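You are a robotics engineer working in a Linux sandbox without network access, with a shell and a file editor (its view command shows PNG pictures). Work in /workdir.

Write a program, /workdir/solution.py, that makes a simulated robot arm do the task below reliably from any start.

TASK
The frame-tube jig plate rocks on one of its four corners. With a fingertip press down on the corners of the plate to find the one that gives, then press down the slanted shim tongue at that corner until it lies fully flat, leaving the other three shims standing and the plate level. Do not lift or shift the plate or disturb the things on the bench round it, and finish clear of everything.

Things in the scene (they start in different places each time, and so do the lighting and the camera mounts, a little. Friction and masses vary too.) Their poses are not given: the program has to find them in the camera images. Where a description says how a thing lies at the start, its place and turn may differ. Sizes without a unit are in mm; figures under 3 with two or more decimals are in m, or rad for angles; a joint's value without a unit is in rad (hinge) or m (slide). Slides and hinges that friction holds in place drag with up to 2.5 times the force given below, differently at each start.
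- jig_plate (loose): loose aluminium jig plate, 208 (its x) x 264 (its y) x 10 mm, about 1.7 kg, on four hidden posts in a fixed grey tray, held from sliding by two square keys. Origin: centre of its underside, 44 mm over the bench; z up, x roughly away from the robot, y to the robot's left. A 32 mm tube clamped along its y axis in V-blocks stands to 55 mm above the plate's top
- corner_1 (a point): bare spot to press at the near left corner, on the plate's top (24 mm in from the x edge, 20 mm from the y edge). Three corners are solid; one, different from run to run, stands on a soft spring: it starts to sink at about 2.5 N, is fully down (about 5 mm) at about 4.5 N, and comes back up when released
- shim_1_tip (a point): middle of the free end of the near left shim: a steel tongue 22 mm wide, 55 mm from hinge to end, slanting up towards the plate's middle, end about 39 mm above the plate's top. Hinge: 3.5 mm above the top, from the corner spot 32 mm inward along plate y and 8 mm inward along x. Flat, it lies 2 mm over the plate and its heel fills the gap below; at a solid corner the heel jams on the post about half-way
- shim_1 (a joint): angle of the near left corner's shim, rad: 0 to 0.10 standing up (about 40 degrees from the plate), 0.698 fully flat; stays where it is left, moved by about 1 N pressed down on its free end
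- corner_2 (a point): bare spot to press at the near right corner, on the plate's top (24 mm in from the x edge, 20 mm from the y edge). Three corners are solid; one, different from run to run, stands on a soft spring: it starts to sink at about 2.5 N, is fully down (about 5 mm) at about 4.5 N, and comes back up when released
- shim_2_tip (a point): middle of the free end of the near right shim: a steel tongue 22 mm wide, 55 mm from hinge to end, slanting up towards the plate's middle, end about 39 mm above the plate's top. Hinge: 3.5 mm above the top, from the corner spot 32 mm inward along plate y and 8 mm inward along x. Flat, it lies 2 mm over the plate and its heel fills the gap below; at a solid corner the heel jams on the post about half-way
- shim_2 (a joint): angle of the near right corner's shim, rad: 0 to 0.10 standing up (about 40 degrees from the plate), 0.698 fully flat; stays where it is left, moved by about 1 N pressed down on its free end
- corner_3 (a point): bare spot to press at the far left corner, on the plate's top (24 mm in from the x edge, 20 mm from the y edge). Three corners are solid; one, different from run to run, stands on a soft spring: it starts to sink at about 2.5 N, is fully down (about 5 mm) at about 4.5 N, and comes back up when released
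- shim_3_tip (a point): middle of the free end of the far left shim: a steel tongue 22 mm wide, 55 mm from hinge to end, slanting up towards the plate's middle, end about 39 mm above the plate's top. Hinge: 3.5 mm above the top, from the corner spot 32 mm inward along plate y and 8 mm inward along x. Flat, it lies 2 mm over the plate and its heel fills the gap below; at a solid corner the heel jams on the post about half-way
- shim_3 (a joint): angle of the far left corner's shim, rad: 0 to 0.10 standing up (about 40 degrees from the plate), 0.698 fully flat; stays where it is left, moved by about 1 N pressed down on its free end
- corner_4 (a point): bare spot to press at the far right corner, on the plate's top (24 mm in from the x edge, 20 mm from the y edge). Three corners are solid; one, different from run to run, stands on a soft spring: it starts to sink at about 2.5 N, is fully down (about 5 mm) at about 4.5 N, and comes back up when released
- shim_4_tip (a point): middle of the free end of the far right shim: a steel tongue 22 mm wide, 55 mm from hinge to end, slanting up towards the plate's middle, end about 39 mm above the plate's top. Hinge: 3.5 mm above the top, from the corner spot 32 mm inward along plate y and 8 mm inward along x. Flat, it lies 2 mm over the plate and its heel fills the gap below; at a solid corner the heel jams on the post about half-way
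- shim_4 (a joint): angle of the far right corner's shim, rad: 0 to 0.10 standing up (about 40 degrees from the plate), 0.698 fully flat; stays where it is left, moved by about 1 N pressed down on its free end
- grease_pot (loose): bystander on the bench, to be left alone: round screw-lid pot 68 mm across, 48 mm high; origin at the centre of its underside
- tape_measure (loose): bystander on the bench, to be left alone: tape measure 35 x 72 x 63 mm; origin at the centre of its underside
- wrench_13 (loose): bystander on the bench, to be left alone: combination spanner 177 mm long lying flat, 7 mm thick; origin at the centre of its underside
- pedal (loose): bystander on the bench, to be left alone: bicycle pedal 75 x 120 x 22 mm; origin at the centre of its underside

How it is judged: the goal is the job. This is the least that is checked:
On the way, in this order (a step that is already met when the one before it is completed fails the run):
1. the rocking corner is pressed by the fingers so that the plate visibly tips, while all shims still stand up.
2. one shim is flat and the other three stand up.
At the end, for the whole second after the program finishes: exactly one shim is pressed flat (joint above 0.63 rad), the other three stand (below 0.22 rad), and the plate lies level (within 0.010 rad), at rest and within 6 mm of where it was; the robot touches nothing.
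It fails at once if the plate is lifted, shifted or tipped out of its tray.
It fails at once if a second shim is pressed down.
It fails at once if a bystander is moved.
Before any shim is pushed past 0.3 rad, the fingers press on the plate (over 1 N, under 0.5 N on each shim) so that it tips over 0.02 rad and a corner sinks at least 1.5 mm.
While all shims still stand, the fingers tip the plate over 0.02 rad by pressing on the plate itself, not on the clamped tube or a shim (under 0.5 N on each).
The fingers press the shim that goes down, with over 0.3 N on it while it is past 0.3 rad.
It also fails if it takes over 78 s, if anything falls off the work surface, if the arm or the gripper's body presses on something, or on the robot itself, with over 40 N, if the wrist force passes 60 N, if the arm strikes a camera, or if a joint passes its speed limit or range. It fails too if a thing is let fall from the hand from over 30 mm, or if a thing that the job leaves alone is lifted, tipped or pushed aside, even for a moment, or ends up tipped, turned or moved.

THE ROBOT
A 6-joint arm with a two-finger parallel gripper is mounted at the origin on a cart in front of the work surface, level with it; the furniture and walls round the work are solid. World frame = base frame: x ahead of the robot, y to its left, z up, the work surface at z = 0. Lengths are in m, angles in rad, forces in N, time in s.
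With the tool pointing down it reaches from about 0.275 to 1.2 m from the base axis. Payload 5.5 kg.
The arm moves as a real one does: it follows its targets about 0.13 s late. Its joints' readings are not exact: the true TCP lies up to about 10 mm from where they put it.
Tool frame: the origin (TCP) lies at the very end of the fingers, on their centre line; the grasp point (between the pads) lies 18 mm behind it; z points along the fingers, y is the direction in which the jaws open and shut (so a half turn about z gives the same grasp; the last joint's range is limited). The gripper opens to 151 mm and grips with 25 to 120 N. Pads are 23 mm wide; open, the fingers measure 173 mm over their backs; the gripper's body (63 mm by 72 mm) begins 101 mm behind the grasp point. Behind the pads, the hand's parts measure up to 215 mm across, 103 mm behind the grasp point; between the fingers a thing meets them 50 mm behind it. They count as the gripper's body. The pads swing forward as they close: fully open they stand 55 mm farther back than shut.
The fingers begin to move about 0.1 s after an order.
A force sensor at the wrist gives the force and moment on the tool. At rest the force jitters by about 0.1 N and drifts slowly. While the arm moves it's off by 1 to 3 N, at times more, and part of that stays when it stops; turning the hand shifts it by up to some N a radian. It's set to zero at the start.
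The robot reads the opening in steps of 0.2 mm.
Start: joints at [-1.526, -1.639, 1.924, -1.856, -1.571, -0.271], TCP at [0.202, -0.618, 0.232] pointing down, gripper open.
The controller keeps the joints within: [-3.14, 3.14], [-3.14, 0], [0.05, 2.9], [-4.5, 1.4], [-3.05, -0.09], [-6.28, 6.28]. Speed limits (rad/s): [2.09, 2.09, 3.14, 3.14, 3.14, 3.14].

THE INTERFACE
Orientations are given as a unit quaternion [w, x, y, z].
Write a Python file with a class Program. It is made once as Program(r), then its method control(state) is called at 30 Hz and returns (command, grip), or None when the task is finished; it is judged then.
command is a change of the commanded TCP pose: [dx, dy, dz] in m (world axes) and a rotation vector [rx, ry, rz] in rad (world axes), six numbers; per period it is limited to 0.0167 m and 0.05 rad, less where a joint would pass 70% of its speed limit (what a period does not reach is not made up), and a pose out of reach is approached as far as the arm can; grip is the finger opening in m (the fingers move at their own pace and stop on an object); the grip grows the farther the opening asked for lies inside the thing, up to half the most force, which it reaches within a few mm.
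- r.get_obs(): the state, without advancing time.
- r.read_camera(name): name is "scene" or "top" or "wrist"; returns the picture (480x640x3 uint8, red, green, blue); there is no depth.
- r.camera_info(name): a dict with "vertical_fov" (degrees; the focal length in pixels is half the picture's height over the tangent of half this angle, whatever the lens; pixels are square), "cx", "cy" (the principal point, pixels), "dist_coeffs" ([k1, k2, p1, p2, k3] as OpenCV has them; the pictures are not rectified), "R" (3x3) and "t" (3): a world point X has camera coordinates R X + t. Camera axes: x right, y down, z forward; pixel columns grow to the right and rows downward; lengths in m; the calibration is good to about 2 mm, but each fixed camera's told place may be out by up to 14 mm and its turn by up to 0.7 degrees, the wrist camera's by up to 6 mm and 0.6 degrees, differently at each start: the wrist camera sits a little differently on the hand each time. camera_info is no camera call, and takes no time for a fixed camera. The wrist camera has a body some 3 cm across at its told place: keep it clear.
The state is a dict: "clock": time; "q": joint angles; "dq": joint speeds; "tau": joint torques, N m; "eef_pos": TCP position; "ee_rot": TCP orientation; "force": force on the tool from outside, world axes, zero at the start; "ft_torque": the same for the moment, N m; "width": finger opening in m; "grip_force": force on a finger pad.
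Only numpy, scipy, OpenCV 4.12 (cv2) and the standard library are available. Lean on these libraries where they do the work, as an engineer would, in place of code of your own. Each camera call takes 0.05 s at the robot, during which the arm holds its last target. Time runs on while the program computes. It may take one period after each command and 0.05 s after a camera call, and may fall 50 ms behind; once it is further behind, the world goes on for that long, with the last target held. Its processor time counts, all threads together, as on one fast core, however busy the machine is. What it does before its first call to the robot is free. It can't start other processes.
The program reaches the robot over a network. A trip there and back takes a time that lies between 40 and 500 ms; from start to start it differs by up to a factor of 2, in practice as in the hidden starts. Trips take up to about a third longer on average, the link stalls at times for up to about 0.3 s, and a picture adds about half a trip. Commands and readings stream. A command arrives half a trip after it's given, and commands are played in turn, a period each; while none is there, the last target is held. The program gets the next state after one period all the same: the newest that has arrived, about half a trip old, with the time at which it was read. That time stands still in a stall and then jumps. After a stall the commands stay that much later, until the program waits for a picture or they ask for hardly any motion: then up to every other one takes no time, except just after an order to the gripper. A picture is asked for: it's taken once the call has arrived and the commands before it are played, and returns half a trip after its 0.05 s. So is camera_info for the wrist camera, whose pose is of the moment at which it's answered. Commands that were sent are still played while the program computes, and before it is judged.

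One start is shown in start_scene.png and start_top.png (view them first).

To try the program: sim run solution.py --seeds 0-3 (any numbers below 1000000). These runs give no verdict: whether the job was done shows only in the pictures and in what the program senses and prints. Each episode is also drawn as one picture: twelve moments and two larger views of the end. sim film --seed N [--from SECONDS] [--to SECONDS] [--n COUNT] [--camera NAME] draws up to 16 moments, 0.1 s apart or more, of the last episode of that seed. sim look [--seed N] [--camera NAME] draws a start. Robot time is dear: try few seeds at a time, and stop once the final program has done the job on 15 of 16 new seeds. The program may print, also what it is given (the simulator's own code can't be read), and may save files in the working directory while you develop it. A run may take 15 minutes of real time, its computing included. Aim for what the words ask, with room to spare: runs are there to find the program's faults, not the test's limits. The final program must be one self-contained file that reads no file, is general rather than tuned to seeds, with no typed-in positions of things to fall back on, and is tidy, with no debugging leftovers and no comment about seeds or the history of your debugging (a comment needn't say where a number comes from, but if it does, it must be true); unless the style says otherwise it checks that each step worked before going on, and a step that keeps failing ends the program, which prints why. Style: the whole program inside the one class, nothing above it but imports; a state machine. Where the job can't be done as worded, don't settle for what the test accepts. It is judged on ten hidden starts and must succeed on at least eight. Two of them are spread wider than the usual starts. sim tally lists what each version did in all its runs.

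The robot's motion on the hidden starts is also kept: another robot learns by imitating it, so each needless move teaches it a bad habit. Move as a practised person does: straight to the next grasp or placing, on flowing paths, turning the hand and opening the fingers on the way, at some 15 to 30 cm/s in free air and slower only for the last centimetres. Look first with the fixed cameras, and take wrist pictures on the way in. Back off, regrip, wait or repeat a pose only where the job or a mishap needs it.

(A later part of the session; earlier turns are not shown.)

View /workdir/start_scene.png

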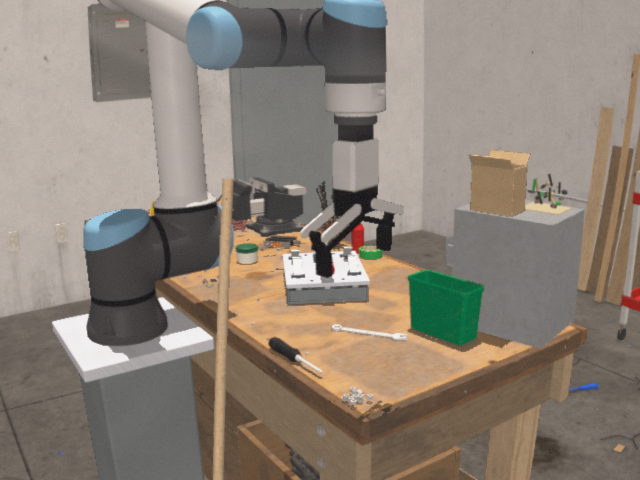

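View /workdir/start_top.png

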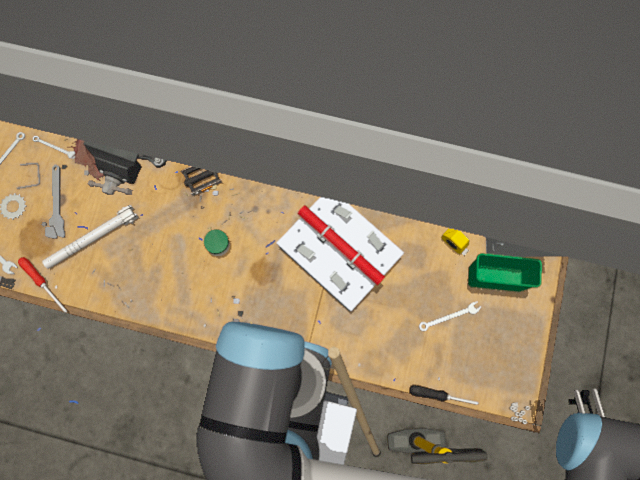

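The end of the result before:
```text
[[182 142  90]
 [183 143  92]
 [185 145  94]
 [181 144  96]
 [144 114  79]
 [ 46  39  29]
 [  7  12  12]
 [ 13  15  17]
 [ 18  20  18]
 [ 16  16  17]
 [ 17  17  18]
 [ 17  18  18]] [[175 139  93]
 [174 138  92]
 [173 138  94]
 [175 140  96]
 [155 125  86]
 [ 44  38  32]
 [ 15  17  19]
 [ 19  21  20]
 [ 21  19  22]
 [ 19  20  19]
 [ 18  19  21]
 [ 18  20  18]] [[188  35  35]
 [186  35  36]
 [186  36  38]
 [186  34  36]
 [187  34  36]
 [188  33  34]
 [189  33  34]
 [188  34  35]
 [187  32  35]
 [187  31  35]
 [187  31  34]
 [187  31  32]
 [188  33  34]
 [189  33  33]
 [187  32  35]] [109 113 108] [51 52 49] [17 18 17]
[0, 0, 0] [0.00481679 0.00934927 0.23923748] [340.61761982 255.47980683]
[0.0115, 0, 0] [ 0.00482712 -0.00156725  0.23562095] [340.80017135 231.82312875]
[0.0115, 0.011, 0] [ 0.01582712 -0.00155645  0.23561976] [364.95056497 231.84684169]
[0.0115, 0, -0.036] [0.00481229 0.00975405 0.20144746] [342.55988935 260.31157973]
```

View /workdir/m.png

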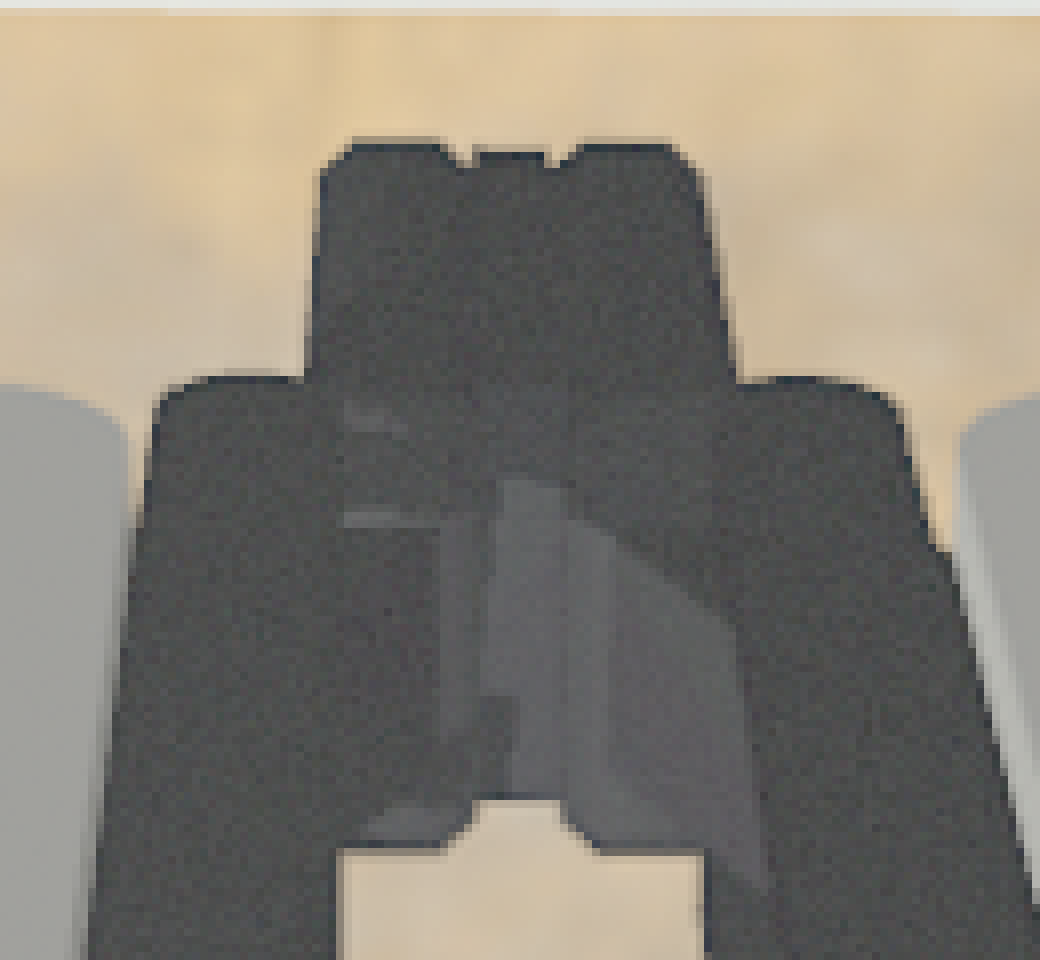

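```bash
cd /workdir; cat > solution.py <<'E'
import cv2
import numpy as np
from scipy.ndimage import map_coordinates
from scipy.optimize import least_squares
from scipy.spatial.transform import Rotation


class Program:
    DT = 1 / 30
    UP = np.array([0.0, 0.0, 1.0])
    PLATE_HALF = np.array([0.104, 0.132])
    PLATE_TOP = 0.054
    TUBE_RADIUS = 0.016
    TUBE_AXIS = 0.039
    CORNER_SPOT = np.array([0.080, 0.112])
    SHIM_SPOT = np.array([0.072, 0.042])
    CORNERS = (("near left", (-1, 1)), ("near right", (-1, -1)),
               ("far right", (1, -1)), ("far left", (1, 1)))
    VIEW = np.array([-0.030, 0.0, 0.190])
    TIP_EDGE = np.array([0.0115, 0.0, 0.0])
    CELL = 0.005
    SPEED = 0.28
    ACCEL = 0.8
    CREEP = 0.005

    def __init__(self, r):
        self.templates = self.make_templates()
        self.r = r
        self.obs = None
        self.state = "look"
        self.action = self.look()

    def control(self, state):
        self.obs = state
        while self.state != "done":
            try:
                return next(self.action), 0.0
            except StopIteration as end:
                self.state = end.value
                if self.state != "done":
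                    self.action = getattr(self, self.state)()
        return None

    def look(self):
        self.pos = np.array(self.obs["eef_pos"], float)
        self.rot = self.hand_rotation()
        told = self.r.camera_info("wrist")
        self.hand_eye = dict(told, R=told["R"] @ self.rot.as_matrix(), t=told["R"] @ self.pos + told["t"])
        image = self.r.read_camera("top")
        score, self.centre, self.yaw = self.match_plate(self.r.camera_info("top"), image, np.array([0.62, 0]), 0.45, 0.0, 1.4)
        print(score, self.centre, self.yaw)
        return "approach"
        yield

    def approach(self):
        goal = self.on_plate(self.VIEW)
        yield from self.follow([self.pos, goal], self.hand_goal())
        yield from self.settle()
        image = self.r.read_camera("wrist")
        camera = self.wrist_camera(image)
        score, centre, yaw = self.match_plate(camera, image, self.centre[:2], 0.06, self.yaw, 0.15)
        print(score, centre, yaw)
        self.centre, self.yaw, q = self.fit_plate(camera, image, centre, yaw)
        print(self.centre, self.yaw, q)
        return "probe"

    def probe(self):
        res = []
        for k, (name, side) in enumerate(self.CORNERS):
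            goal = self.on_plate([*(self.CORNER_SPOT * side), 0.014 if k == 0 else 0.005])
            if k == 0:
                pts = [self.pos, goal + 0.08 * self.UP, goal]
            else:
                h = 0.11 if k == 2 else 0.085
                pts = [self.pos, self.pos + h * self.UP, goal + h * self.UP, goal]
            yield from self.follow(pts, self.hand_goal(), self.CREEP)
            tr = []
            for i in range(200):
                yield self.step(self.pos - self.CREEP * self.DT * self.UP)
                tr.append((self.obs["eef_pos"][2], self.obs["force"][2]))
                if i > 12 and tr[-1][1] > 8:
                    break
            for i in range(15):
                yield self.step(self.pos)
            tr = np.array(tr)
            soft = tr[np.nonzero(tr[:, 1] < 1.5)[0][-1], 0] - tr[-1, 0]
            print(name, soft, tr[-1, 0] - self.centre[2])
            res.append(soft)
            if k == 0:
                self.centre[2] = tr[-1, 0] + soft
        side = self.CORNERS[int(np.argmax(res))][1]
        goal = self.on_plate([*(self.SHIM_SPOT * side), 0.05])
        yield from self.follow([self.pos, self.pos + 0.15 * self.UP, goal + 0.07 * self.UP, goal], self.rot, 0.03)
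        for i in range(300):
            v = 0.03 if self.pos[2] - self.centre[2] > 0.012 else self.CREEP
            yield self.step(self.pos - v * self.DT * self.UP)
            if i > 12 and self.obs["force"][2] > 8:
                break
        print("shim", self.obs["eef_pos"][2] - self.centre[2])
        yield from self.follow([self.pos, self.pos + 0.12 * self.UP], self.rot)
        yield from self.settle()
        return "done"

    # Motion

    def hand_rotation(self):
        return Rotation.from_quat(self.obs["ee_rot"], scalar_first=True)

    def hand_goal(self):
        return Rotation.from_euler("xz", [np.pi, self.yaw])

    def on_plate(self, point):
        return self.centre + Rotation.from_euler("z", self.yaw).apply(point)

    def step(self, pos, rot=None):
        rot = self.rot if rot is None else rot
        command = np.r_[pos - self.pos, (rot * self.rot.inv()).as_rotvec()]
        self.pos, self.rot = pos, rot
        return command

    def follow(self, points, rot, end_speed=0.0):
        u = np.linspace(0, 1, 400)[:, None]
        curve = [np.asarray(p, float) for p in points]
        while len(curve) > 1:
            curve = [(1 - u) * a + u * b for a, b in zip(curve, curve[1:])]
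        curve = curve[0]
        ds = np.linalg.norm(np.diff(curve, axis=0), axis=1)
        s = np.r_[0, np.cumsum(ds)]
        speed = np.minimum(self.SPEED, np.sqrt(np.minimum(2 * self.ACCEL * s, end_speed ** 2 + 2 * self.ACCEL * (s[-1] - s))))
        t = np.r_[0, np.cumsum(2 * ds / (speed[1:] + speed[:-1]))]
        start, turn = self.rot, (rot * self.rot.inv()).as_rotvec()
        for now in np.linspace(0, t[-1], int(np.ceil(t[-1] / self.DT)) + 1)[1:]:
            pos = np.array([np.interp(now, t, axis) for axis in curve.T])
            yield self.step(pos, Rotation.from_rotvec(turn * np.interp(now, t, s) / s[-1]) * start)

    def settle(self):
        for _ in range(60):
            if np.linalg.norm(self.obs["eef_pos"] - self.pos) < 0.001:
                return
            yield self.step(self.pos)

    # Vision

    @staticmethod
    def focal(camera):
        return 240 / np.tan(np.radians(camera["vertical_fov"]) / 2)

    def project(self, camera, points):
        local = points @ camera["R"].T + camera["t"]
        flat = local[..., :2] / local[..., 2:]
        flat = flat * (1 + camera["dist_coeffs"][0] * (flat ** 2).sum(-1, keepdims=True))
        return flat * self.focal(camera) + [camera["cx"], camera["cy"]]

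    def wrist_camera(self, image):
        eye = self.hand_eye
        expected = self.project(eye, self.TIP_EDGE)
        u0, v0 = np.round(expected).astype(int)
        dark = (image[v0 - 40:v0 + 60, u0 - 65:u0 + 66].max(axis=2) < 45).astype(np.float32)
        shape = -np.ones((32, 65), np.float32)
        shape[10:, 8:57] = 1
        _, best, _, (u, v) = cv2.minMaxLoc(cv2.matchTemplate(dark, shape, cv2.TM_CCORR))
        seen = np.array([u0 - 65 + u + 32, v0 - 40 + v + 9.5])
        depth = (eye["R"] @ self.TIP_EDGE + eye["t"])[2]
        shift = np.r_[(seen - expected) * depth / self.focal(eye), 0]
        print("tip", best / (shape > 0).sum(), seen, shift)
        R = eye["R"] @ self.rot.as_matrix().T
        return dict(eye, R=R, t=eye["t"] + shift - R @ self.pos)

    def make_templates(self):
        axis = np.arange(-38, 39) * self.CELL
        x, y = np.meshgrid(axis, axis, indexing="ij")
        templates = []
        for yaw in np.radians(np.arange(-81, 82, 3)):
            across = np.abs(np.cos(yaw) * x + np.sin(yaw) * y)
            along = np.abs(np.cos(yaw) * y - np.sin(yaw) * x)
            outside = np.maximum(across - self.PLATE_HALF[0], along - self.PLATE_HALF[1])
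            tube = (across < self.TUBE_RADIUS) & (outside < 0)
            white = ((outside < 0) & ~tube) * 1.0 - ((outside > 0) & (outside < 0.016))
            area = (outside < 0).sum()
            templates.append((yaw, (white / area).astype(np.float32), (tube / area).astype(np.float32)))
        return templates

    def match_plate(self, camera, image, around, reach, yaw, yaw_reach):
        hue, sat, val = cv2.split(cv2.cvtColor(image, cv2.COLOR_RGB2HSV))
        white = (sat < 45) & (val > 170)
        red = ((hue < 6) | (hue > 172)) & (sat > 140) & (val > 70)
        margin = len(self.templates[0][1]) // 2
        cells = int(reach / self.CELL) + margin
        axis = np.arange(-cells, cells + 1) * self.CELL
        x, y = np.meshgrid(around[0] + axis, around[1] + axis, indexing="ij")
        maps = []
        for mask, z in ((white, self.PLATE_TOP), (red, self.PLATE_TOP + self.TUBE_AXIS)):
            pixels = self.project(camera, np.dstack([x, y, np.full_like(x, z)]))
            maps.append(cv2.remap(mask.astype(np.float32), pixels.astype(np.float32), None, cv2.INTER_LINEAR))
        found = []
        for angle, *shapes in self.templates:
            if abs(angle - yaw) <= yaw_reach:
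                scores = sum(cv2.matchTemplate(m, s, cv2.TM_CCORR) for m, s in zip(maps, shapes))
                _, score, _, (col, row) = cv2.minMaxLoc(scores)
                cell = row + margin, col + margin
                found.append((score, np.array([x[cell], y[cell], self.PLATE_TOP]), angle))
        return max(found, key=lambda f: f[0])

    def fit_plate(self, camera, image, centre, yaw):
        blue = cv2.GaussianBlur(image[..., 2].astype(np.float32), (0, 0), 0.8)
        run = np.linspace(-0.96, 0.96, 40)
        points, outward = [], []
        for normal in np.array([[1, 0], [-1, 0], [0, 1], [0, -1]]):
            edge = (normal + run[:, None] * normal[::-1]) * self.PLATE_HALF
            edge = edge[(normal[0] != 0) | (np.abs(edge[:, 0]) > 0.035)]
            points += [[*p, 0] for p in edge]
            outward += [[*normal, 0]] * len(edge)
        points, outward = np.array(points), np.array(outward)

        def pixels(pose, pts):
            return self.project(camera, pose[:3] + Rotation.from_euler("zyx", pose[3:]).apply(pts))

        pose = np.r_[centre, yaw, 0, 0]
        for reach in (16, 6, 3):
            base = pixels(pose, points)
            tangent = pixels(pose, points + 0.001 * np.cross(self.UP, outward)) - base
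            normal = tangent[:, ::-1] * [-1, 1]
            normal /= np.linalg.norm(normal, axis=1, keepdims=True)
            offsets = np.arange(-reach, reach + 0.1, 0.25)
            rays = base[:, None] + offsets[:, None] * normal[:, None]
            values = map_coordinates(blue, [rays[..., 1], rays[..., 0]], order=1, mode="nearest")
            drop = values[:, :-8] - values[:, 8:]
            good = (drop.max(axis=1) > 30) & (values.min(axis=1) > 28)
            edge = rays[np.arange(len(rays)), drop.argmax(axis=1) + 4]

            def residual(p):
                return np.r_[((pixels(p, points[good]) - edge[good]) * normal[good]).sum(axis=1), p[4:] / 0.03]

            fit = least_squares(residual, pose, loss="cauchy", f_scale=reach / 6, x_scale=0.01, max_nfev=15)
            pose = fit.x
        ok = np.abs(fit.fun[:-2]) < 1
        self.dbg = edge[good], ok
        return pose[:3], pose[3], (pose[4:], [int((ok & (outward[good] == n).all(1)).sum()) for n in ([1,0,0],[-1,0,0],[0,1,0],[0,-1,0])], np.median(np.abs(fit.fun)))
E
cat > wrap.txt <<'E'

import pickle, os, time
Base = Program
class Rec:
    def __init__(s, r): s.r=r; s.pics=[]; s.info={}
    def get_obs(s): return s.r.get_obs()
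    def camera_info(s,n): s.info[n]=s.r.camera_info(n); return s.info[n]
    def read_camera(s,n):
        im=s.r.read_camera(n); s.pics.append((n,im,getattr(s.p,'pos',None),getattr(s.p,'rot',None))); return im
class Program(Base):
    def __init__(s, r):
        np.set_printoptions(precision=4,suppress=True)
        s.rec=Rec(r); s.rec.p=s; s.log=[]; super().__init__(s.rec)
    def control(s, st):
        t=time.process_time(); c=super().control(st)
        s.log.append((s.state,st['clock'],s.pos.copy(),st['eef_pos'],st['force'],st['ft_torque'],time.process_time()-t))
        if c is None:
            s.rec.read_camera('wrist')
            n=len([f for f in os.listdir('d') if f.startswith('r')])
            name='d/r%03d_%d.pkl'%(n,int(abs(s.rec.info['top']['t'][0])*1e5)); print(name)
            pickle.dump(dict(log=s.log,pics=s.rec.pics,info=s.rec.info,centre=getattr(s,'centre',0),yaw=getattr(s,'yaw',0),eye=s.hand_eye),open(name,'wb'))
        return c
E
cat > off.py <<'E'
import pickle,cv2,numpy as np,time
from solution import *
np.set_printoptions(precision=4,suppress=True)
o=pickle.load(open('d/p1_311996.pkl','rb'));p=Program(None)
t=time.process_time();s,c0,y0=p.match_plate(*o['top'],np.array([.62,0]),.45,0,1.4);print(s,c0,y0,time.process_time()-t)
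for k in ('w1','w2'):
  told,im,_,st=o[k];p.obs=st;p.pos=st['eef_pos'];p.rot=p.hand_rotation()
  p.hand_eye=dict(told, R=told["R"] @ p.rot.as_matrix(), t=told["R"] @ p.pos + told["t"])
  t=time.process_time();cam=p.wrist_camera(im);s,c,y=p.match_plate(cam,im,c0[:2],.06,y0,.15);print(s,c,y)
  print(p.fit_plate(cam,im,c,y),time.process_time()-t)
E
python3 off.py
```

```text
0.8016565442085266 [ 0.61  -0.03   0.054] 0.10471975511965978 0.14089170900000014
tip 0.9322820037105751 [344.  242.5] [0.0015 0.0049 0.    ]
0.6668466925621033 [ 0.595 -0.04   0.054] 0.10471975511965978
(array([ 0.5992, -0.0402,  0.059 ]), np.float64(0.10595990676288945), (array([-0.0025, -0.0175]), [0, 40, 21, 19], np.float64(0.23948775210214943))) 0.0367856339999999
tip 0.9313543599257885 [344.  242.5] [0.0015 0.0049 0.    ]
0.5502341985702515 [ 0.595 -0.05   0.054] 0.10471975511965978
(array([ 0.4992, -0.0815, -0.1936]), np.float64(0.10416960420596341), (array([ 0.0014, -0.0182]), [0, 27, 1, 16], np.float64(0.1424437175402879))) 0.03801806000000019
```

```bash
cd /workdir; cat solution.py wrap.txt > dbg.py; sim run dbg.py --seeds 0-1
cat > plot.py <<'E'
import pickle,cv2,numpy as np,sys
rows=[]
for f in sys.argv[1:]:
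    o=pickle.load(open(f,'rb'));L=o['log']
    t=np.array([l[1] for l in L]);zc=np.array([l[2][2] for l in L]);z=np.array([l[3][2] for l in L]);F=np.array([l[4] for l in L])
    im=np.full((420,1800,3),255,'u1');z0=o['centre'][2]
    X=lambda t:(t-4)/(L[-1][1]-4)*1790
    for v in range(-4,28,2): cv2.line(im,(0,340-v*12),(1800,340-v*12),(225,225,225) if v else (0,0,0));cv2.putText(im,str(v),(0,340-v*12),0,.35,(0,0,0))
    for s in range(4,int(t[-1])+1): cv2.line(im,(int(X(s)),0),(int(X(s)),420),(235,235,235));cv2.putText(im,str(s),(int(X(s)),415),0,.35,(0,0,0))
    for y,c in ((F[:,0],(200,200,0)),(F[:,1],(200,120,200)),((zc-z0)*1e3,(0,180,0)),((z-z0)*1e3,(255,0,0)),(F[:,2],(0,0,255))):
        cv2.polylines(im,[np.c_[X(t),340-y*12].astype('i4')],False,c,1,cv2.LINE_AA)
    rows.append(im)
cv2.imwrite('m.png',np.vstack(rows))
E
python3 plot.py d/r00*
```

View /workdir/m.png

```text
seed 0: ran (27.15 s, 0.11 s of it while the program computed)
  peaks (forces smoothed over 0.04 s; joint_speed as a share of its limit): {'wrist_N': 42.35, 'joint_speed': 0.3}
  printed:
    0.8565182089805603 [0.565 0.04  0.054] -0.3141592653589793
    tip 0.9202226345083488 [344.  242.5] [0.0014 0.0049 0.    ]
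    0.6328800916671753 [0.565 0.045 0.054] -0.3141592653589793
    [0.5642 0.0416 0.0621] -0.3196908533857889 (array([-0.0122,  0.0015]), [40, 32, 26, 26], np.float64(0.23198866713510774))
    near left 0.0053102648944031786 -0.007602514374622761
    near right 0.0002680609964011496 -0.0006435965623010145
    far right 0.0002071317241518003 0.0001292659243233782
    far left 0.00015151998574111647 0.0005612905146878677
    shim 0.003943993460553241
    d/r001_6167.pkl
seed 1: ran (26.12 s, 0.16 s of it while the program computed)
  peaks (forces smoothed over 0.04 s; joint_speed as a share of its limit): {'wrist_N': 30.65, 'joint_speed': 0.31}
  printed:
    0.8078744411468506 [0.595 0.14  0.054] 0.10471975511965978
    tip 0.6178107606679035 [309.  263.5] [-0.0145  0.0144  0.    ]
    0.7254834175109863 [0.62  0.11  0.054] 0.10471975511965978
    [0.6233 0.1119 0.0585] 0.09359080866432593 (array([-0.0101, -0.    ]), [0, 30, 26, 26], np.float64(0.2340765839963888))
    near left 0.0002438736411335407 0.001208456367769506
    near right 0.00015569858483688997 -0.00036396661463488494
    far right 0.006221979531604638 -0.005389083156438698
    far left 0.00019062073826202341 0.0006888407724581769
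    shim 0.00489721745863507
    d/r000_4074.pkl
seed 0 drawn, picture: /workdir/pics/film_6_0.png
seed 1 drawn, picture: /workdir/pics/film_6_1.png
2 run
```

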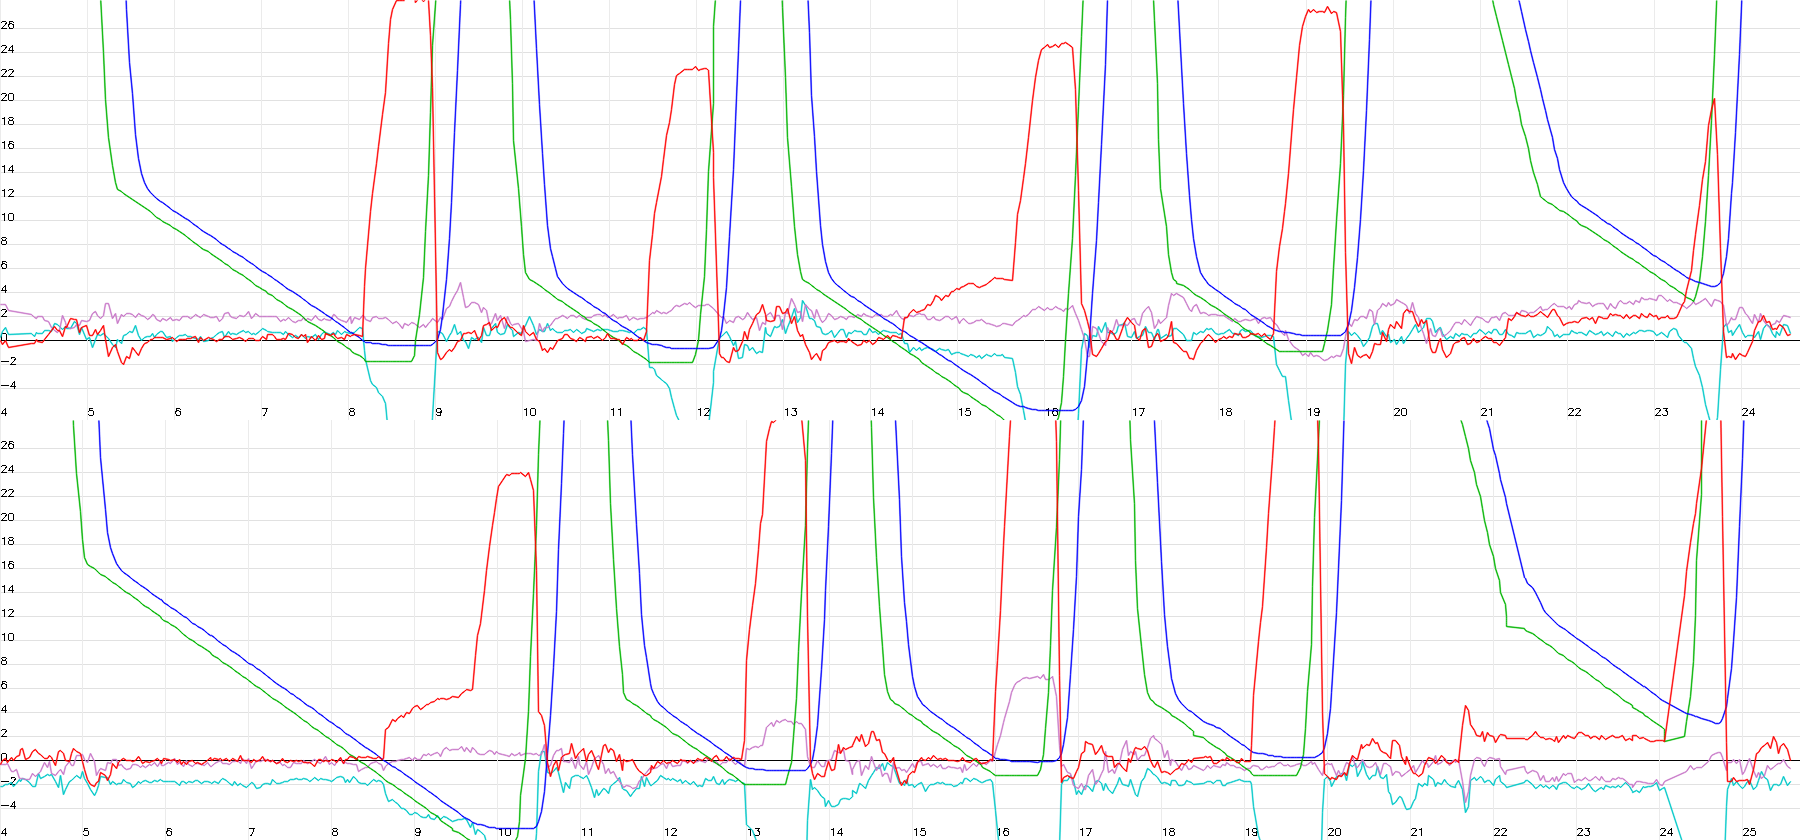

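```bash
cd /workdir; cat > pics.py <<'E'
import pickle,cv2,numpy as np,sys
rows=[]
for f in sys.argv[1:]:
    o=pickle.load(open(f,'rb'));e=o['eye'];print(f,-e['R'].T@e['t'],e['R'][1],e['cx'],e['cy'])
    rows.append(np.hstack([p[1][...,::-1] for p in o['pics']]))
cv2.imwrite('m.png',np.vstack(rows))
E
python3 pics.py d/r00*
```

View /workdir/m.png

```text
d/r000_4074.pkl [ 0.08410582 -0.00480797 -0.22416268] [-0.94926438  0.00097924 -0.31447764] 330.20233765638187 235.26399591554534
d/r001_6167.pkl [ 0.08410937 -0.00481463 -0.22416291] [-0.94926603  0.00097362 -0.31447265] 330.20233765638187 235.26399591554534
```

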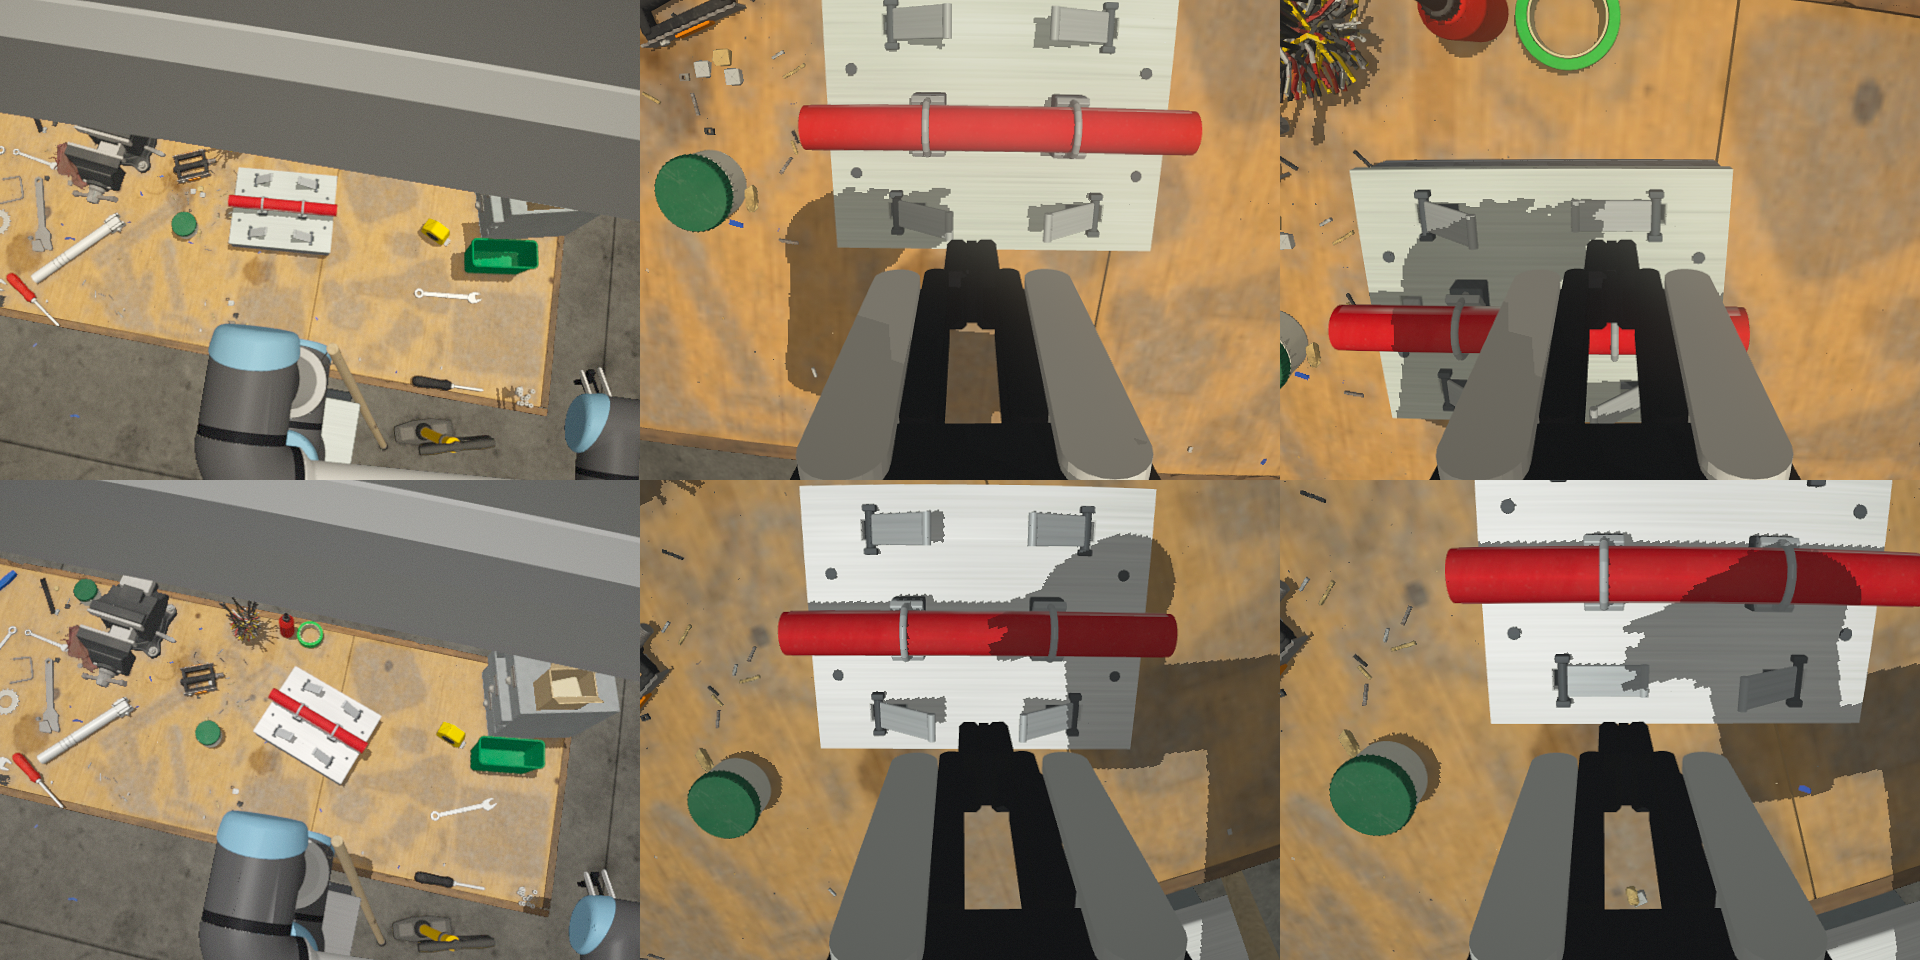

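```bash
cd /workdir; cat > solution.py <<'E'
import cv2
import numpy as np
from scipy.ndimage import map_coordinates
from scipy.optimize import least_squares
from scipy.spatial.transform import Rotation


class Program:
    """Finds the jig plate's rocking corner by touch and presses that corner's shim flat.

    look -> approach -> locate -> reach_corner <-> press_corner -> reach_shim -> press_shim -> withdraw

    Each state is a generator: it yields one command per period and returns the next state's name.
    The fingers stay shut and serve as one fingertip. Lengths are in m, forces in N.
    """

    DT = 1 / 30
    UP = np.array([0.0, 0.0, 1.0])
    TRIES = 3

    # The jig, in a frame at the centre of the plate's top.
    PLATE_TOP = 0.054                           # over the bench
    PLATE_HALF = np.array([0.104, 0.132])
    TUBE_RADIUS = 0.016
    TUBE_AXIS = 0.039
    CORNER_SPOT = np.array([0.080, 0.112])
    SHIM_SPOT = np.array([0.072, 0.042])        # the fingertip covers the standing shim's free end
    SHIM_CLEAR = 0.048                          # just over a standing shim
    SHIM_FLAT = 0.005                           # top of a flat shim
    VIEW = np.array([-0.030, 0.0, 0.190])       # from here the wrist camera sees the plate
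    CORNERS = (("near left", (-1, 1)), ("near right", (-1, -1)),
               ("far right", (1, -1)), ("far left", (1, 1)))

    # Vision.
    WORK_AREA = (np.array([0.62, 0.0]), 0.40)   # centre and half width of the bench area searched
    CELL = 0.005
    MIN_MATCH = 0.35
    TIP_EDGE = np.array([0.009, 0.0, 0.0])      # fingertip's outline in the wrist picture, tool frame

    # Motion and touch.
    SPEED = 0.28
    ACCEL = 0.9
    SHIM_SPEED = 0.04
    CREEP = 0.005
    LEAD = 0.0012                               # most a pressing target runs ahead of the arm
    SEEN_GAP = 0.011                            # creep distance to a surface that was only seen
    FELT_GAP = 0.005                            # and to one whose height was felt
    TOUCH_FORCE = 2.0
    STOP_FORCE = 8.0
    MIN_GIVE = 0.003

    def __init__(self, r):
        self.r = r
        self.templates = self.make_templates()
        self.obs = None
        self.pos = self.rot = None              # commanded TCP pose
        self.hand_eye = None                    # wrist camera in the tool frame
        self.centre = self.yaw = None           # plate pose
        self.height_felt = False
        self.corner = 0
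        self.zero = 0.0                         # vertical force reading with nothing touched
        self.failures = {}
        self.state = "look"
        self.action = self.look()

    def control(self, state):
        self.obs = state
        while self.state != "done":
            try:
                return next(self.action), 0.0
            except StopIteration as end:
                self.state = end.value
                if self.state != "done":
                    self.action = getattr(self, self.state)()
        return None

    def retry(self, why, again, otherwise="withdraw"):
        """Counts a failure of the current state and names the state to go on with."""
        self.failures[self.state] = self.failures.get(self.state, 0) + 1
        if self.failures[self.state] < self.TRIES:
            print(f"{self.state}: {why}; trying again")
            return again
        print(f"giving up in {self.state}: {why}")
        return otherwise

    # ---------------------------------------------------------------- states

    def look(self):
        """Finds the plate roughly with the top camera."""
        self.pos = np.array(self.obs["eef_pos"], float)
        self.rot = Rotation.from_quat(self.obs["ee_rot"], scalar_first=True)
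        told = self.r.camera_info("wrist")
        self.hand_eye = dict(told, R=told["R"] @ self.rot.as_matrix(), t=told["R"] @ self.pos + told["t"])
        camera, image = self.r.camera_info("top"), self.r.read_camera("top")
        score, self.centre, self.yaw = self.match_plate(camera, image, *self.WORK_AREA)
        if score < self.MIN_MATCH:
            yield self.step(self.pos)
            return self.retry("the top camera does not show the plate", "look", "done")
        return "approach"

    def approach(self):
        """Brings the wrist camera over the plate, shutting and turning the fingers on the way."""
        goal = self.on_plate(self.VIEW)
        rise = max(goal[2] - self.pos[2], 0.0) * self.UP
        yield from self.follow([self.pos + rise, goal])
        return "locate"

    def locate(self):
        """Measures the plate against the fingertip in one wrist picture."""
        if not (yield from self.settle()):
            return self.retry("the hand did not come to rest shut over the plate", "locate")
        self.zero = self.obs["force"][2]
        image = self.r.read_camera("wrist")
        tip = self.find_fingertip(image)
        if tip is None:
            return self.retry("the wrist camera does not show the fingertip", "locate")
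        camera = self.wrist_camera(tip)
        score, centre, yaw = self.match_plate(camera, image, self.centre, 0.09, self.yaw, 0.3)
        if score < self.MIN_MATCH:
            return self.retry("the wrist camera does not show the plate", "locate")
        fit = self.fit_plate(camera, image, tip, centre, yaw)
        if fit is None:
            self.centre, self.yaw = centre, yaw
            return self.retry("too little of the plate's outline was found", "approach")
        self.centre, self.yaw = fit
        self.height_felt = False
        return "reach_corner"

    def reach_corner(self):
        """Comes down to the next corner, arching over the shims and the tube."""
        side = self.CORNERS[self.corner][1]
        if self.height_felt:
            goal = self.on_plate([*(self.CORNER_SPOT * side), self.FELT_GAP])
            over_tube = side[0] != self.CORNERS[self.corner - 1][1][0]
            arch = (0.110 if over_tube else 0.085) * self.UP
            path = [self.pos + arch, goal + arch, goal]
        else:
            goal = self.on_plate([*(self.CORNER_SPOT * side), self.SEEN_GAP])
            path = [goal + 0.12 * self.UP, goal]
        yield from self.follow(path, end_speed=self.CREEP)
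        return "press_corner"

    def press_corner(self):
        """Presses the corner to its stop and measures how far it sank under load."""
        name = self.CORNERS[self.corner][0]
        trace = yield from self.press(self.centre[2] - 0.018)
        if trace is None:
            return self.retry(f"nothing was felt at the {name} corner", "approach")
        height, force = trace.T
        self.zero = np.percentile(force, 25)
        touch = height[force < self.zero + self.TOUCH_FORCE][-1]
        give = touch - height[-1]
        self.centre[2], self.height_felt = touch, True
        print(f"{name} corner gives {give * 1000:.1f} mm")
        if give > self.MIN_GIVE:
            return "reach_shim"
        self.corner = (self.corner + 1) % len(self.CORNERS)
        return "reach_corner" if self.corner else self.retry("no corner gave", "reach_corner")

    def reach_shim(self):
        """Lets the plate back up gently, then arches onto the free end of this corner's shim."""
        side = self.CORNERS[self.corner][1]
        yield from self.glide(self.centre[2])
        goal = self.on_plate([*(self.SHIM_SPOT * side), self.SHIM_CLEAR])
        path = [self.pos + 0.06 * self.UP, goal + 0.03 * self.UP, goal]
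        yield from self.follow(path, self.SHIM_SPEED, self.SHIM_SPEED)
        return "press_shim"

    def press_shim(self):
        """Folds the shim down and checks that it stops at the height of a flat one."""
        flat = self.centre[2] + self.SHIM_FLAT
        yield from self.glide(flat + 0.004)
        trace = yield from self.press(flat - 0.008)
        error = -np.inf if trace is None else trace[-1, 0] - flat
        if error < -0.004:
            return self.retry("the fingertip missed the shim", "approach")
        if error > 0.002:
            return self.retry(f"the shim stops {error * 1000:.1f} mm short of flat", "press_shim")
        print(f"{self.CORNERS[self.corner][0]} shim is flat ({error * 1000:+.1f} mm)")
        return "withdraw"

    def withdraw(self):
        """Rises clear of the jig."""
        rise = self.centre[2] + 0.10 - self.pos[2]
        yield from self.follow([self.pos + max(rise, 0.0) * self.UP])
        yield from self.settle()
        return "done"

    # ---------------------------------------------------------------- motion

    def on_plate(self, point):
        return self.centre + Rotation.from_euler("z", self.yaw).apply(point)

    def step(self, pos, rot=None):
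        """The command that moves the target to the given pose."""
        rot = self.rot if rot is None else rot
        command = np.r_[pos - self.pos, (rot * self.rot.inv()).as_rotvec()]
        self.pos, self.rot = pos, rot
        return command

    def follow(self, points, start_speed=0.0, end_speed=0.0):
        """Runs along a Bezier curve from the present target, squaring the hand to the plate."""
        u = np.linspace(0, 1, 200)[:, None]
        curve = [self.pos, *points]
        while len(curve) > 1:
            curve = [(1 - u) * a + u * b for a, b in zip(curve, curve[1:])]
        curve = curve[0]
        chords = np.diff(curve, axis=0)
        ds = np.linalg.norm(chords, axis=1) + 1e-9
        s = np.r_[0, np.cumsum(ds)]
        bend = np.linalg.norm(np.diff(chords / ds[:, None], axis=0), axis=1) / ds[1:]
        limit = np.r_[start_speed ** 2, np.minimum(self.SPEED ** 2, self.ACCEL / (bend + 1e-9)), end_speed ** 2]
        speed = np.sqrt((limit + 2 * self.ACCEL * np.abs(s - s[:, None])).min(axis=1))
        t = np.r_[0, np.cumsum(2 * ds / (speed[1:] + speed[:-1]))]
        start = self.rot
        turn = (Rotation.from_euler("xz", [np.pi, self.yaw]) * start.inv()).as_rotvec()
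        periods = int(np.ceil(max(t[-1] / self.DT, np.linalg.norm(turn) / 0.025)))
        for now in np.linspace(0, t[-1], periods + 1)[1:]:
            pos = np.array([np.interp(now, t, axis) for axis in curve.T])
            yield self.step(pos, Rotation.from_rotvec(turn * np.interp(now, t, s) / s[-1]) * start)

    def glide(self, height):
        """Moves straight up or down to a height at the shim's pace; a firm push back ends a descent."""
        stride = self.SHIM_SPEED * self.DT
        while abs(height - self.pos[2]) > 1e-6:
            if height < self.pos[2] and self.load() > self.STOP_FORCE:
                yield self.step(np.r_[self.pos[:2], self.obs["eef_pos"][2]])
                return
            yield self.step(self.pos + np.clip(height - self.pos[2], -stride, stride) * self.UP)

    def press(self, lowest):
        """Creeps down to a firm stop. Returns the (height, force) readings, or None if there is no stop.

        The target leads the latest reading by LEAD at most, which bounds the force however late
        the readings come.
        """
        start, trace = self.pos[2], []
        deadline = self.obs["clock"] + 15
        while self.pos[2] > lowest and self.obs["clock"] < deadline:
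            height = self.obs["eef_pos"][2]
            firm = self.load() > self.STOP_FORCE
            if firm or height < start + self.LEAD:
                trace.append((height, self.obs["force"][2]))
            if firm:
                return np.array(trace)
            drop = np.clip(self.pos[2] - height + self.LEAD, 0, self.CREEP * self.DT)
            yield self.step(self.pos - drop * self.UP)
        return None

    def load(self):
        return self.obs["force"][2] - self.zero

    def settle(self):
        """Holds until the shut hand has caught up with its target; returns whether it did."""
        for _ in range(60):
            yield self.step(self.pos)
            if np.linalg.norm(self.obs["eef_pos"] - self.pos) < 0.002 and self.obs["width"] < 0.001:
                return True
        return False

    # ---------------------------------------------------------------- vision

    @staticmethod
    def focal(camera):
        return 240 / np.tan(np.radians(camera["vertical_fov"]) / 2)

    def project(self, camera, points):
        """Pixels of an array of points; the lenses have radial distortion k1 only."""
        local = points @ camera["R"].T + camera["t"]
        flat = local[..., :2] / local[..., 2:]
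        flat = flat * (1 + camera["dist_coeffs"][0] * (flat ** 2).sum(axis=-1, keepdims=True))
        return flat * self.focal(camera) + [camera["cx"], camera["cy"]]

    def make_templates(self):
        """Plan views of the plate at each yaw: (yaw, bare metal less its surround, tube)."""
        axis = np.arange(-38, 39) * self.CELL
        x, y = np.meshgrid(axis, axis, indexing="ij")
        templates = []
        for yaw in np.radians(np.arange(-75, 76, 3)):
            across = np.abs(np.cos(yaw) * x + np.sin(yaw) * y)
            along = np.abs(np.cos(yaw) * y - np.sin(yaw) * x)
            outside = np.maximum(across - self.PLATE_HALF[0], along - self.PLATE_HALF[1])
            plate = np.clip(0.5 - outside / self.CELL, 0, 1)
            surround = np.clip(3.5 - outside / self.CELL, 0, 1) - plate
            tube = plate * np.clip(0.5 + (self.TUBE_RADIUS - across) / self.CELL, 0, 1)
            templates.append((yaw, *(np.float32(t / plate.sum()) for t in (plate - tube - surround, 2 * tube))))
        return templates

    def match_plate(self, camera, image, around, reach, yaw=0.0, yaw_reach=np.pi):
        """Best (score, centre, yaw) of the plate in a plan view of the picture."""
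        hue, sat, val = cv2.split(cv2.cvtColor(image, cv2.COLOR_RGB2HSV))
        wood = np.percentile(val[(hue > 10) & (hue < 25) & (sat > 70)], 60)
        metal = (sat < 50) * np.interp(val, wood * np.array([0.25, 0.35, 0.9, 1.05]), [0, 0.4, 0.4, 1])
        red = ((hue < 6) | (hue > 172)) & (sat > 130) & (val > 60)
        margin = len(self.templates[0][1]) // 2
        cells = int(reach / self.CELL) + margin
        axis = np.arange(-cells, cells + 1) * self.CELL
        x, y = np.meshgrid(around[0] + axis, around[1] + axis, indexing="ij")
        plans = []
        for mask, z in ((metal, self.PLATE_TOP), (red, self.PLATE_TOP + self.TUBE_AXIS)):
            pixels = self.project(camera, np.dstack([x, y, np.full_like(x, z)]))
            plans.append(cv2.remap(np.float32(mask), np.float32(pixels), None, cv2.INTER_LINEAR))
        found = []
        for angle, *shapes in self.templates:
            if abs(angle - yaw) <= yaw_reach:
                scores = sum(cv2.matchTemplate(p, s, cv2.TM_CCORR) for p, s in zip(plans, shapes))
                _, score, _, (col, row) = cv2.minMaxLoc(scores)
                cell = row + margin, col + margin
                found.append((score, np.array([x[cell], y[cell], self.PLATE_TOP]), angle))
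        return max(found, key=lambda f: f[0])

    def find_fingertip(self, image):
        """Pixel of the middle of the shut fingers' end, found by their dark outline, or None."""
        shape = np.ones((52, 81), np.float32)
        shape[10:, 16:65] = 0                   # the two fingertips
        shape[40:] = 0                          # the knuckles behind them
        corner = np.round(self.project(self.hand_eye, self.TIP_EDGE)).astype(int) - [70, 40]
        window = image[corner[1]:corner[1] + 112, corner[0]:corner[0] + 141].max(axis=2)
        window = np.float32(np.minimum(window, np.percentile(window, 10) + 50))
        _, score, _, at = cv2.minMaxLoc(cv2.matchTemplate(window, shape, cv2.TM_CCOEFF_NORMED))
        return corner + at + [40, 9.5] if score > 0.6 else None

    def wrist_camera(self, tip):
        """The wrist camera in the world, shifted so that the fingertip falls on the pixel it is seen at."""
        eye = self.hand_eye
        depth = (eye["R"] @ self.TIP_EDGE + eye["t"])[2]
        shift = np.r_[(tip - self.project(eye, self.TIP_EDGE)) * depth / self.focal(eye), 0]
        rotation = eye["R"] @ self.rot.as_matrix().T
        return dict(eye, R=rotation, t=eye["t"] + shift - rotation @ self.pos)

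    def fit_plate(self, camera, image, tip, centre, yaw):
        """Refines (centre, yaw) by fitting the plate's outline to edges in the picture, or None."""
        blue = cv2.GaussianBlur(np.float32(image[..., 2]), (0, 0), 0.8)
        sides = np.array([[1, 0], [-1, 0], [0, 1], [0, -1]])
        side = np.repeat(np.arange(4), 40)
        run = np.tile(np.linspace(-0.96, 0.96, 40), 4)[:, None]
        points = np.c_[(sides[side] + run * sides[side, ::-1]) * self.PLATE_HALF, np.zeros(len(side))]
        ahead = points + 0.001 * np.cross(self.UP, np.c_[sides[side], np.zeros(len(side))])
        beside_tube = np.abs(points[:, 0]) > 0.035

        def pixels(pose, at):
            return self.project(camera, pose[:3] + Rotation.from_euler("zyx", pose[3:]).apply(at))

        def residuals(pose):
            off_edge = ((pixels(pose, points[good]) - edge[good]) * outward[good]).sum(axis=1)
            return np.r_[off_edge, pose[4:] / 0.03]

        pose = np.r_[centre, yaw, 0, 0]
        for reach in (16, 6, 3):
            base = pixels(pose, points)
            outward = (pixels(pose, ahead) - base)[:, ::-1] * [-1, 1]
            outward /= np.linalg.norm(outward, axis=1, keepdims=True)
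            rays = base[:, None] + np.arange(-reach, reach + 0.1, 0.25)[:, None] * outward[:, None]
            values = map_coordinates(blue, [rays[..., 1], rays[..., 0]], order=1, mode="nearest")
            fall = values[:, :-8] - values[:, 8:]
            edge = rays[np.arange(len(rays)), fall.argmax(axis=1) + 4]
            right, down = (edge - tip).T
            on_hand = np.abs(right) < np.interp(down, [-6, -5, 20, 24, 240], [0, 32, 32, 100, 200])
            good = beside_tube & ~on_hand & (fall.max(axis=1) > 25)
            if good.sum() < 30:
                return None
            fit = least_squares(residuals, pose, loss="cauchy", f_scale=reach / 6, x_scale=0.01, max_nfev=15)
            pose = fit.x
        far, near, left, right = np.bincount(side[good][np.abs(fit.fun[:-2]) < 1], minlength=4)
        if min(far + near, left, right) < 10 or abs(pose[2] - self.PLATE_TOP) > 0.025:
            return None
        return pose[:3], pose[3]
E
cat > wrap.txt <<'E'

import pickle, os, time
Base = Program
class Rec:
    def __init__(s, r): s.r=r; s.pics=[]; s.info={}
    def get_obs(s): return s.r.get_obs()
    def camera_info(s,n): s.info[n]=s.r.camera_info(n); return s.info[n]
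    def read_camera(s,n):
        im=s.r.read_camera(n); s.pics.append((n,im,getattr(s.p,'pos',None),getattr(s.p,'rot',None))); return im
class Program(Base):
    def __init__(s, r):
        np.set_printoptions(precision=4,suppress=True)
        s.rec=Rec(r); s.rec.p=s; s.log=[]; s.fit=None; super().__init__(s.rec)
    def match_plate(s,*a):
        m=super().match_plate(*a); print('match %.2f'%m[0],m[1],'%.2f'%m[2]); return m
    def fit_plate(s,*a):
        m=super().fit_plate(*a); print('tip',a[2],'fit',m); s.fit=m and (m[0].copy(),m[1]); return m
    def press(s,low):
        z=s.centre[2]; tr=yield from super().press(low)
        if tr is not None: print('   stop %.1f zero %.2f n %d'%((tr[-1,0]-z)*1e3,np.percentile(tr[:,1],25),len(tr)))
        return tr
    def control(s, st):
        t=time.process_time(); c=super().control(st)
        s.log.append((s.state,st['clock'],s.pos.copy(),st['eef_pos'],st['force'],st['ft_torque'],time.process_time()-t,st['grip_force']))
        if c is None:
            s.rec.read_camera('wrist')
            name='d/s%05d.pkl'%(int(abs(s.rec.info['top']['t'][0])*1e5)); print(name,'grip',max(l[7] for l in s.log))
            pickle.dump(dict(log=s.log,pics=s.rec.pics,info=s.rec.info,centre=s.centre,yaw=s.yaw,eye=s.hand_eye,fit=s.fit,corner=s.corner),open(name,'wb'))
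        return c
E
cat > off.py <<'E'
import pickle,cv2,numpy as np,time,glob
from solution import *
np.set_printoptions(precision=4,suppress=True)
p=Program(None)
for f in sorted(glob.glob('d/r0*')):
  o=pickle.load(open(f,'rb'))
  t=time.process_time();s,c0,y0=p.match_plate(o['info']['top'],o['pics'][0][1],*p.WORK_AREA);print(s,c0,y0,time.process_time()-t)
  _,im,p.pos,p.rot=o['pics'][1];p.hand_eye=o['eye']
  t=time.process_time();tip=p.find_fingertip(im);cam=p.wrist_camera(tip);s,c,y=p.match_plate(cam,im,c0,.09,y0,.3);print(tip,s,c,y)
  print(p.fit_plate(cam,im,tip,c,y),time.process_time()-t,p.find_fingertip(o['pics'][2][1]))
E
python3 off.py; for s in $(seq 100 135); do sim look --seed $s --camera top; done | tail -2
```

```text
0.8951444029808044 [0.595 0.14  0.054] 0.10471975511965978 0.08574886900000012
[330.  239.5] 0.8916656970977783 [0.605 0.12  0.054] 0.10471975511965978
(array([0.6098, 0.1201, 0.0627]), np.float64(0.09358569577609764)) 0.057405998000000125 [330.  239.5]
0.9436164498329163 [0.565 0.04  0.054] -0.3141592653589793 0.08033122399999981
[343.  241.5] 0.8700056076049805 [0.56  0.045 0.054] -0.3141592653589793
(array([0.5614, 0.0419, 0.063 ]), np.float64(-0.3197560558783755)) 0.05806803699999996 [343.  241.5]
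picture: /workdir/pics/look_45.png
picture: /workdir/pics/look_46.png
```

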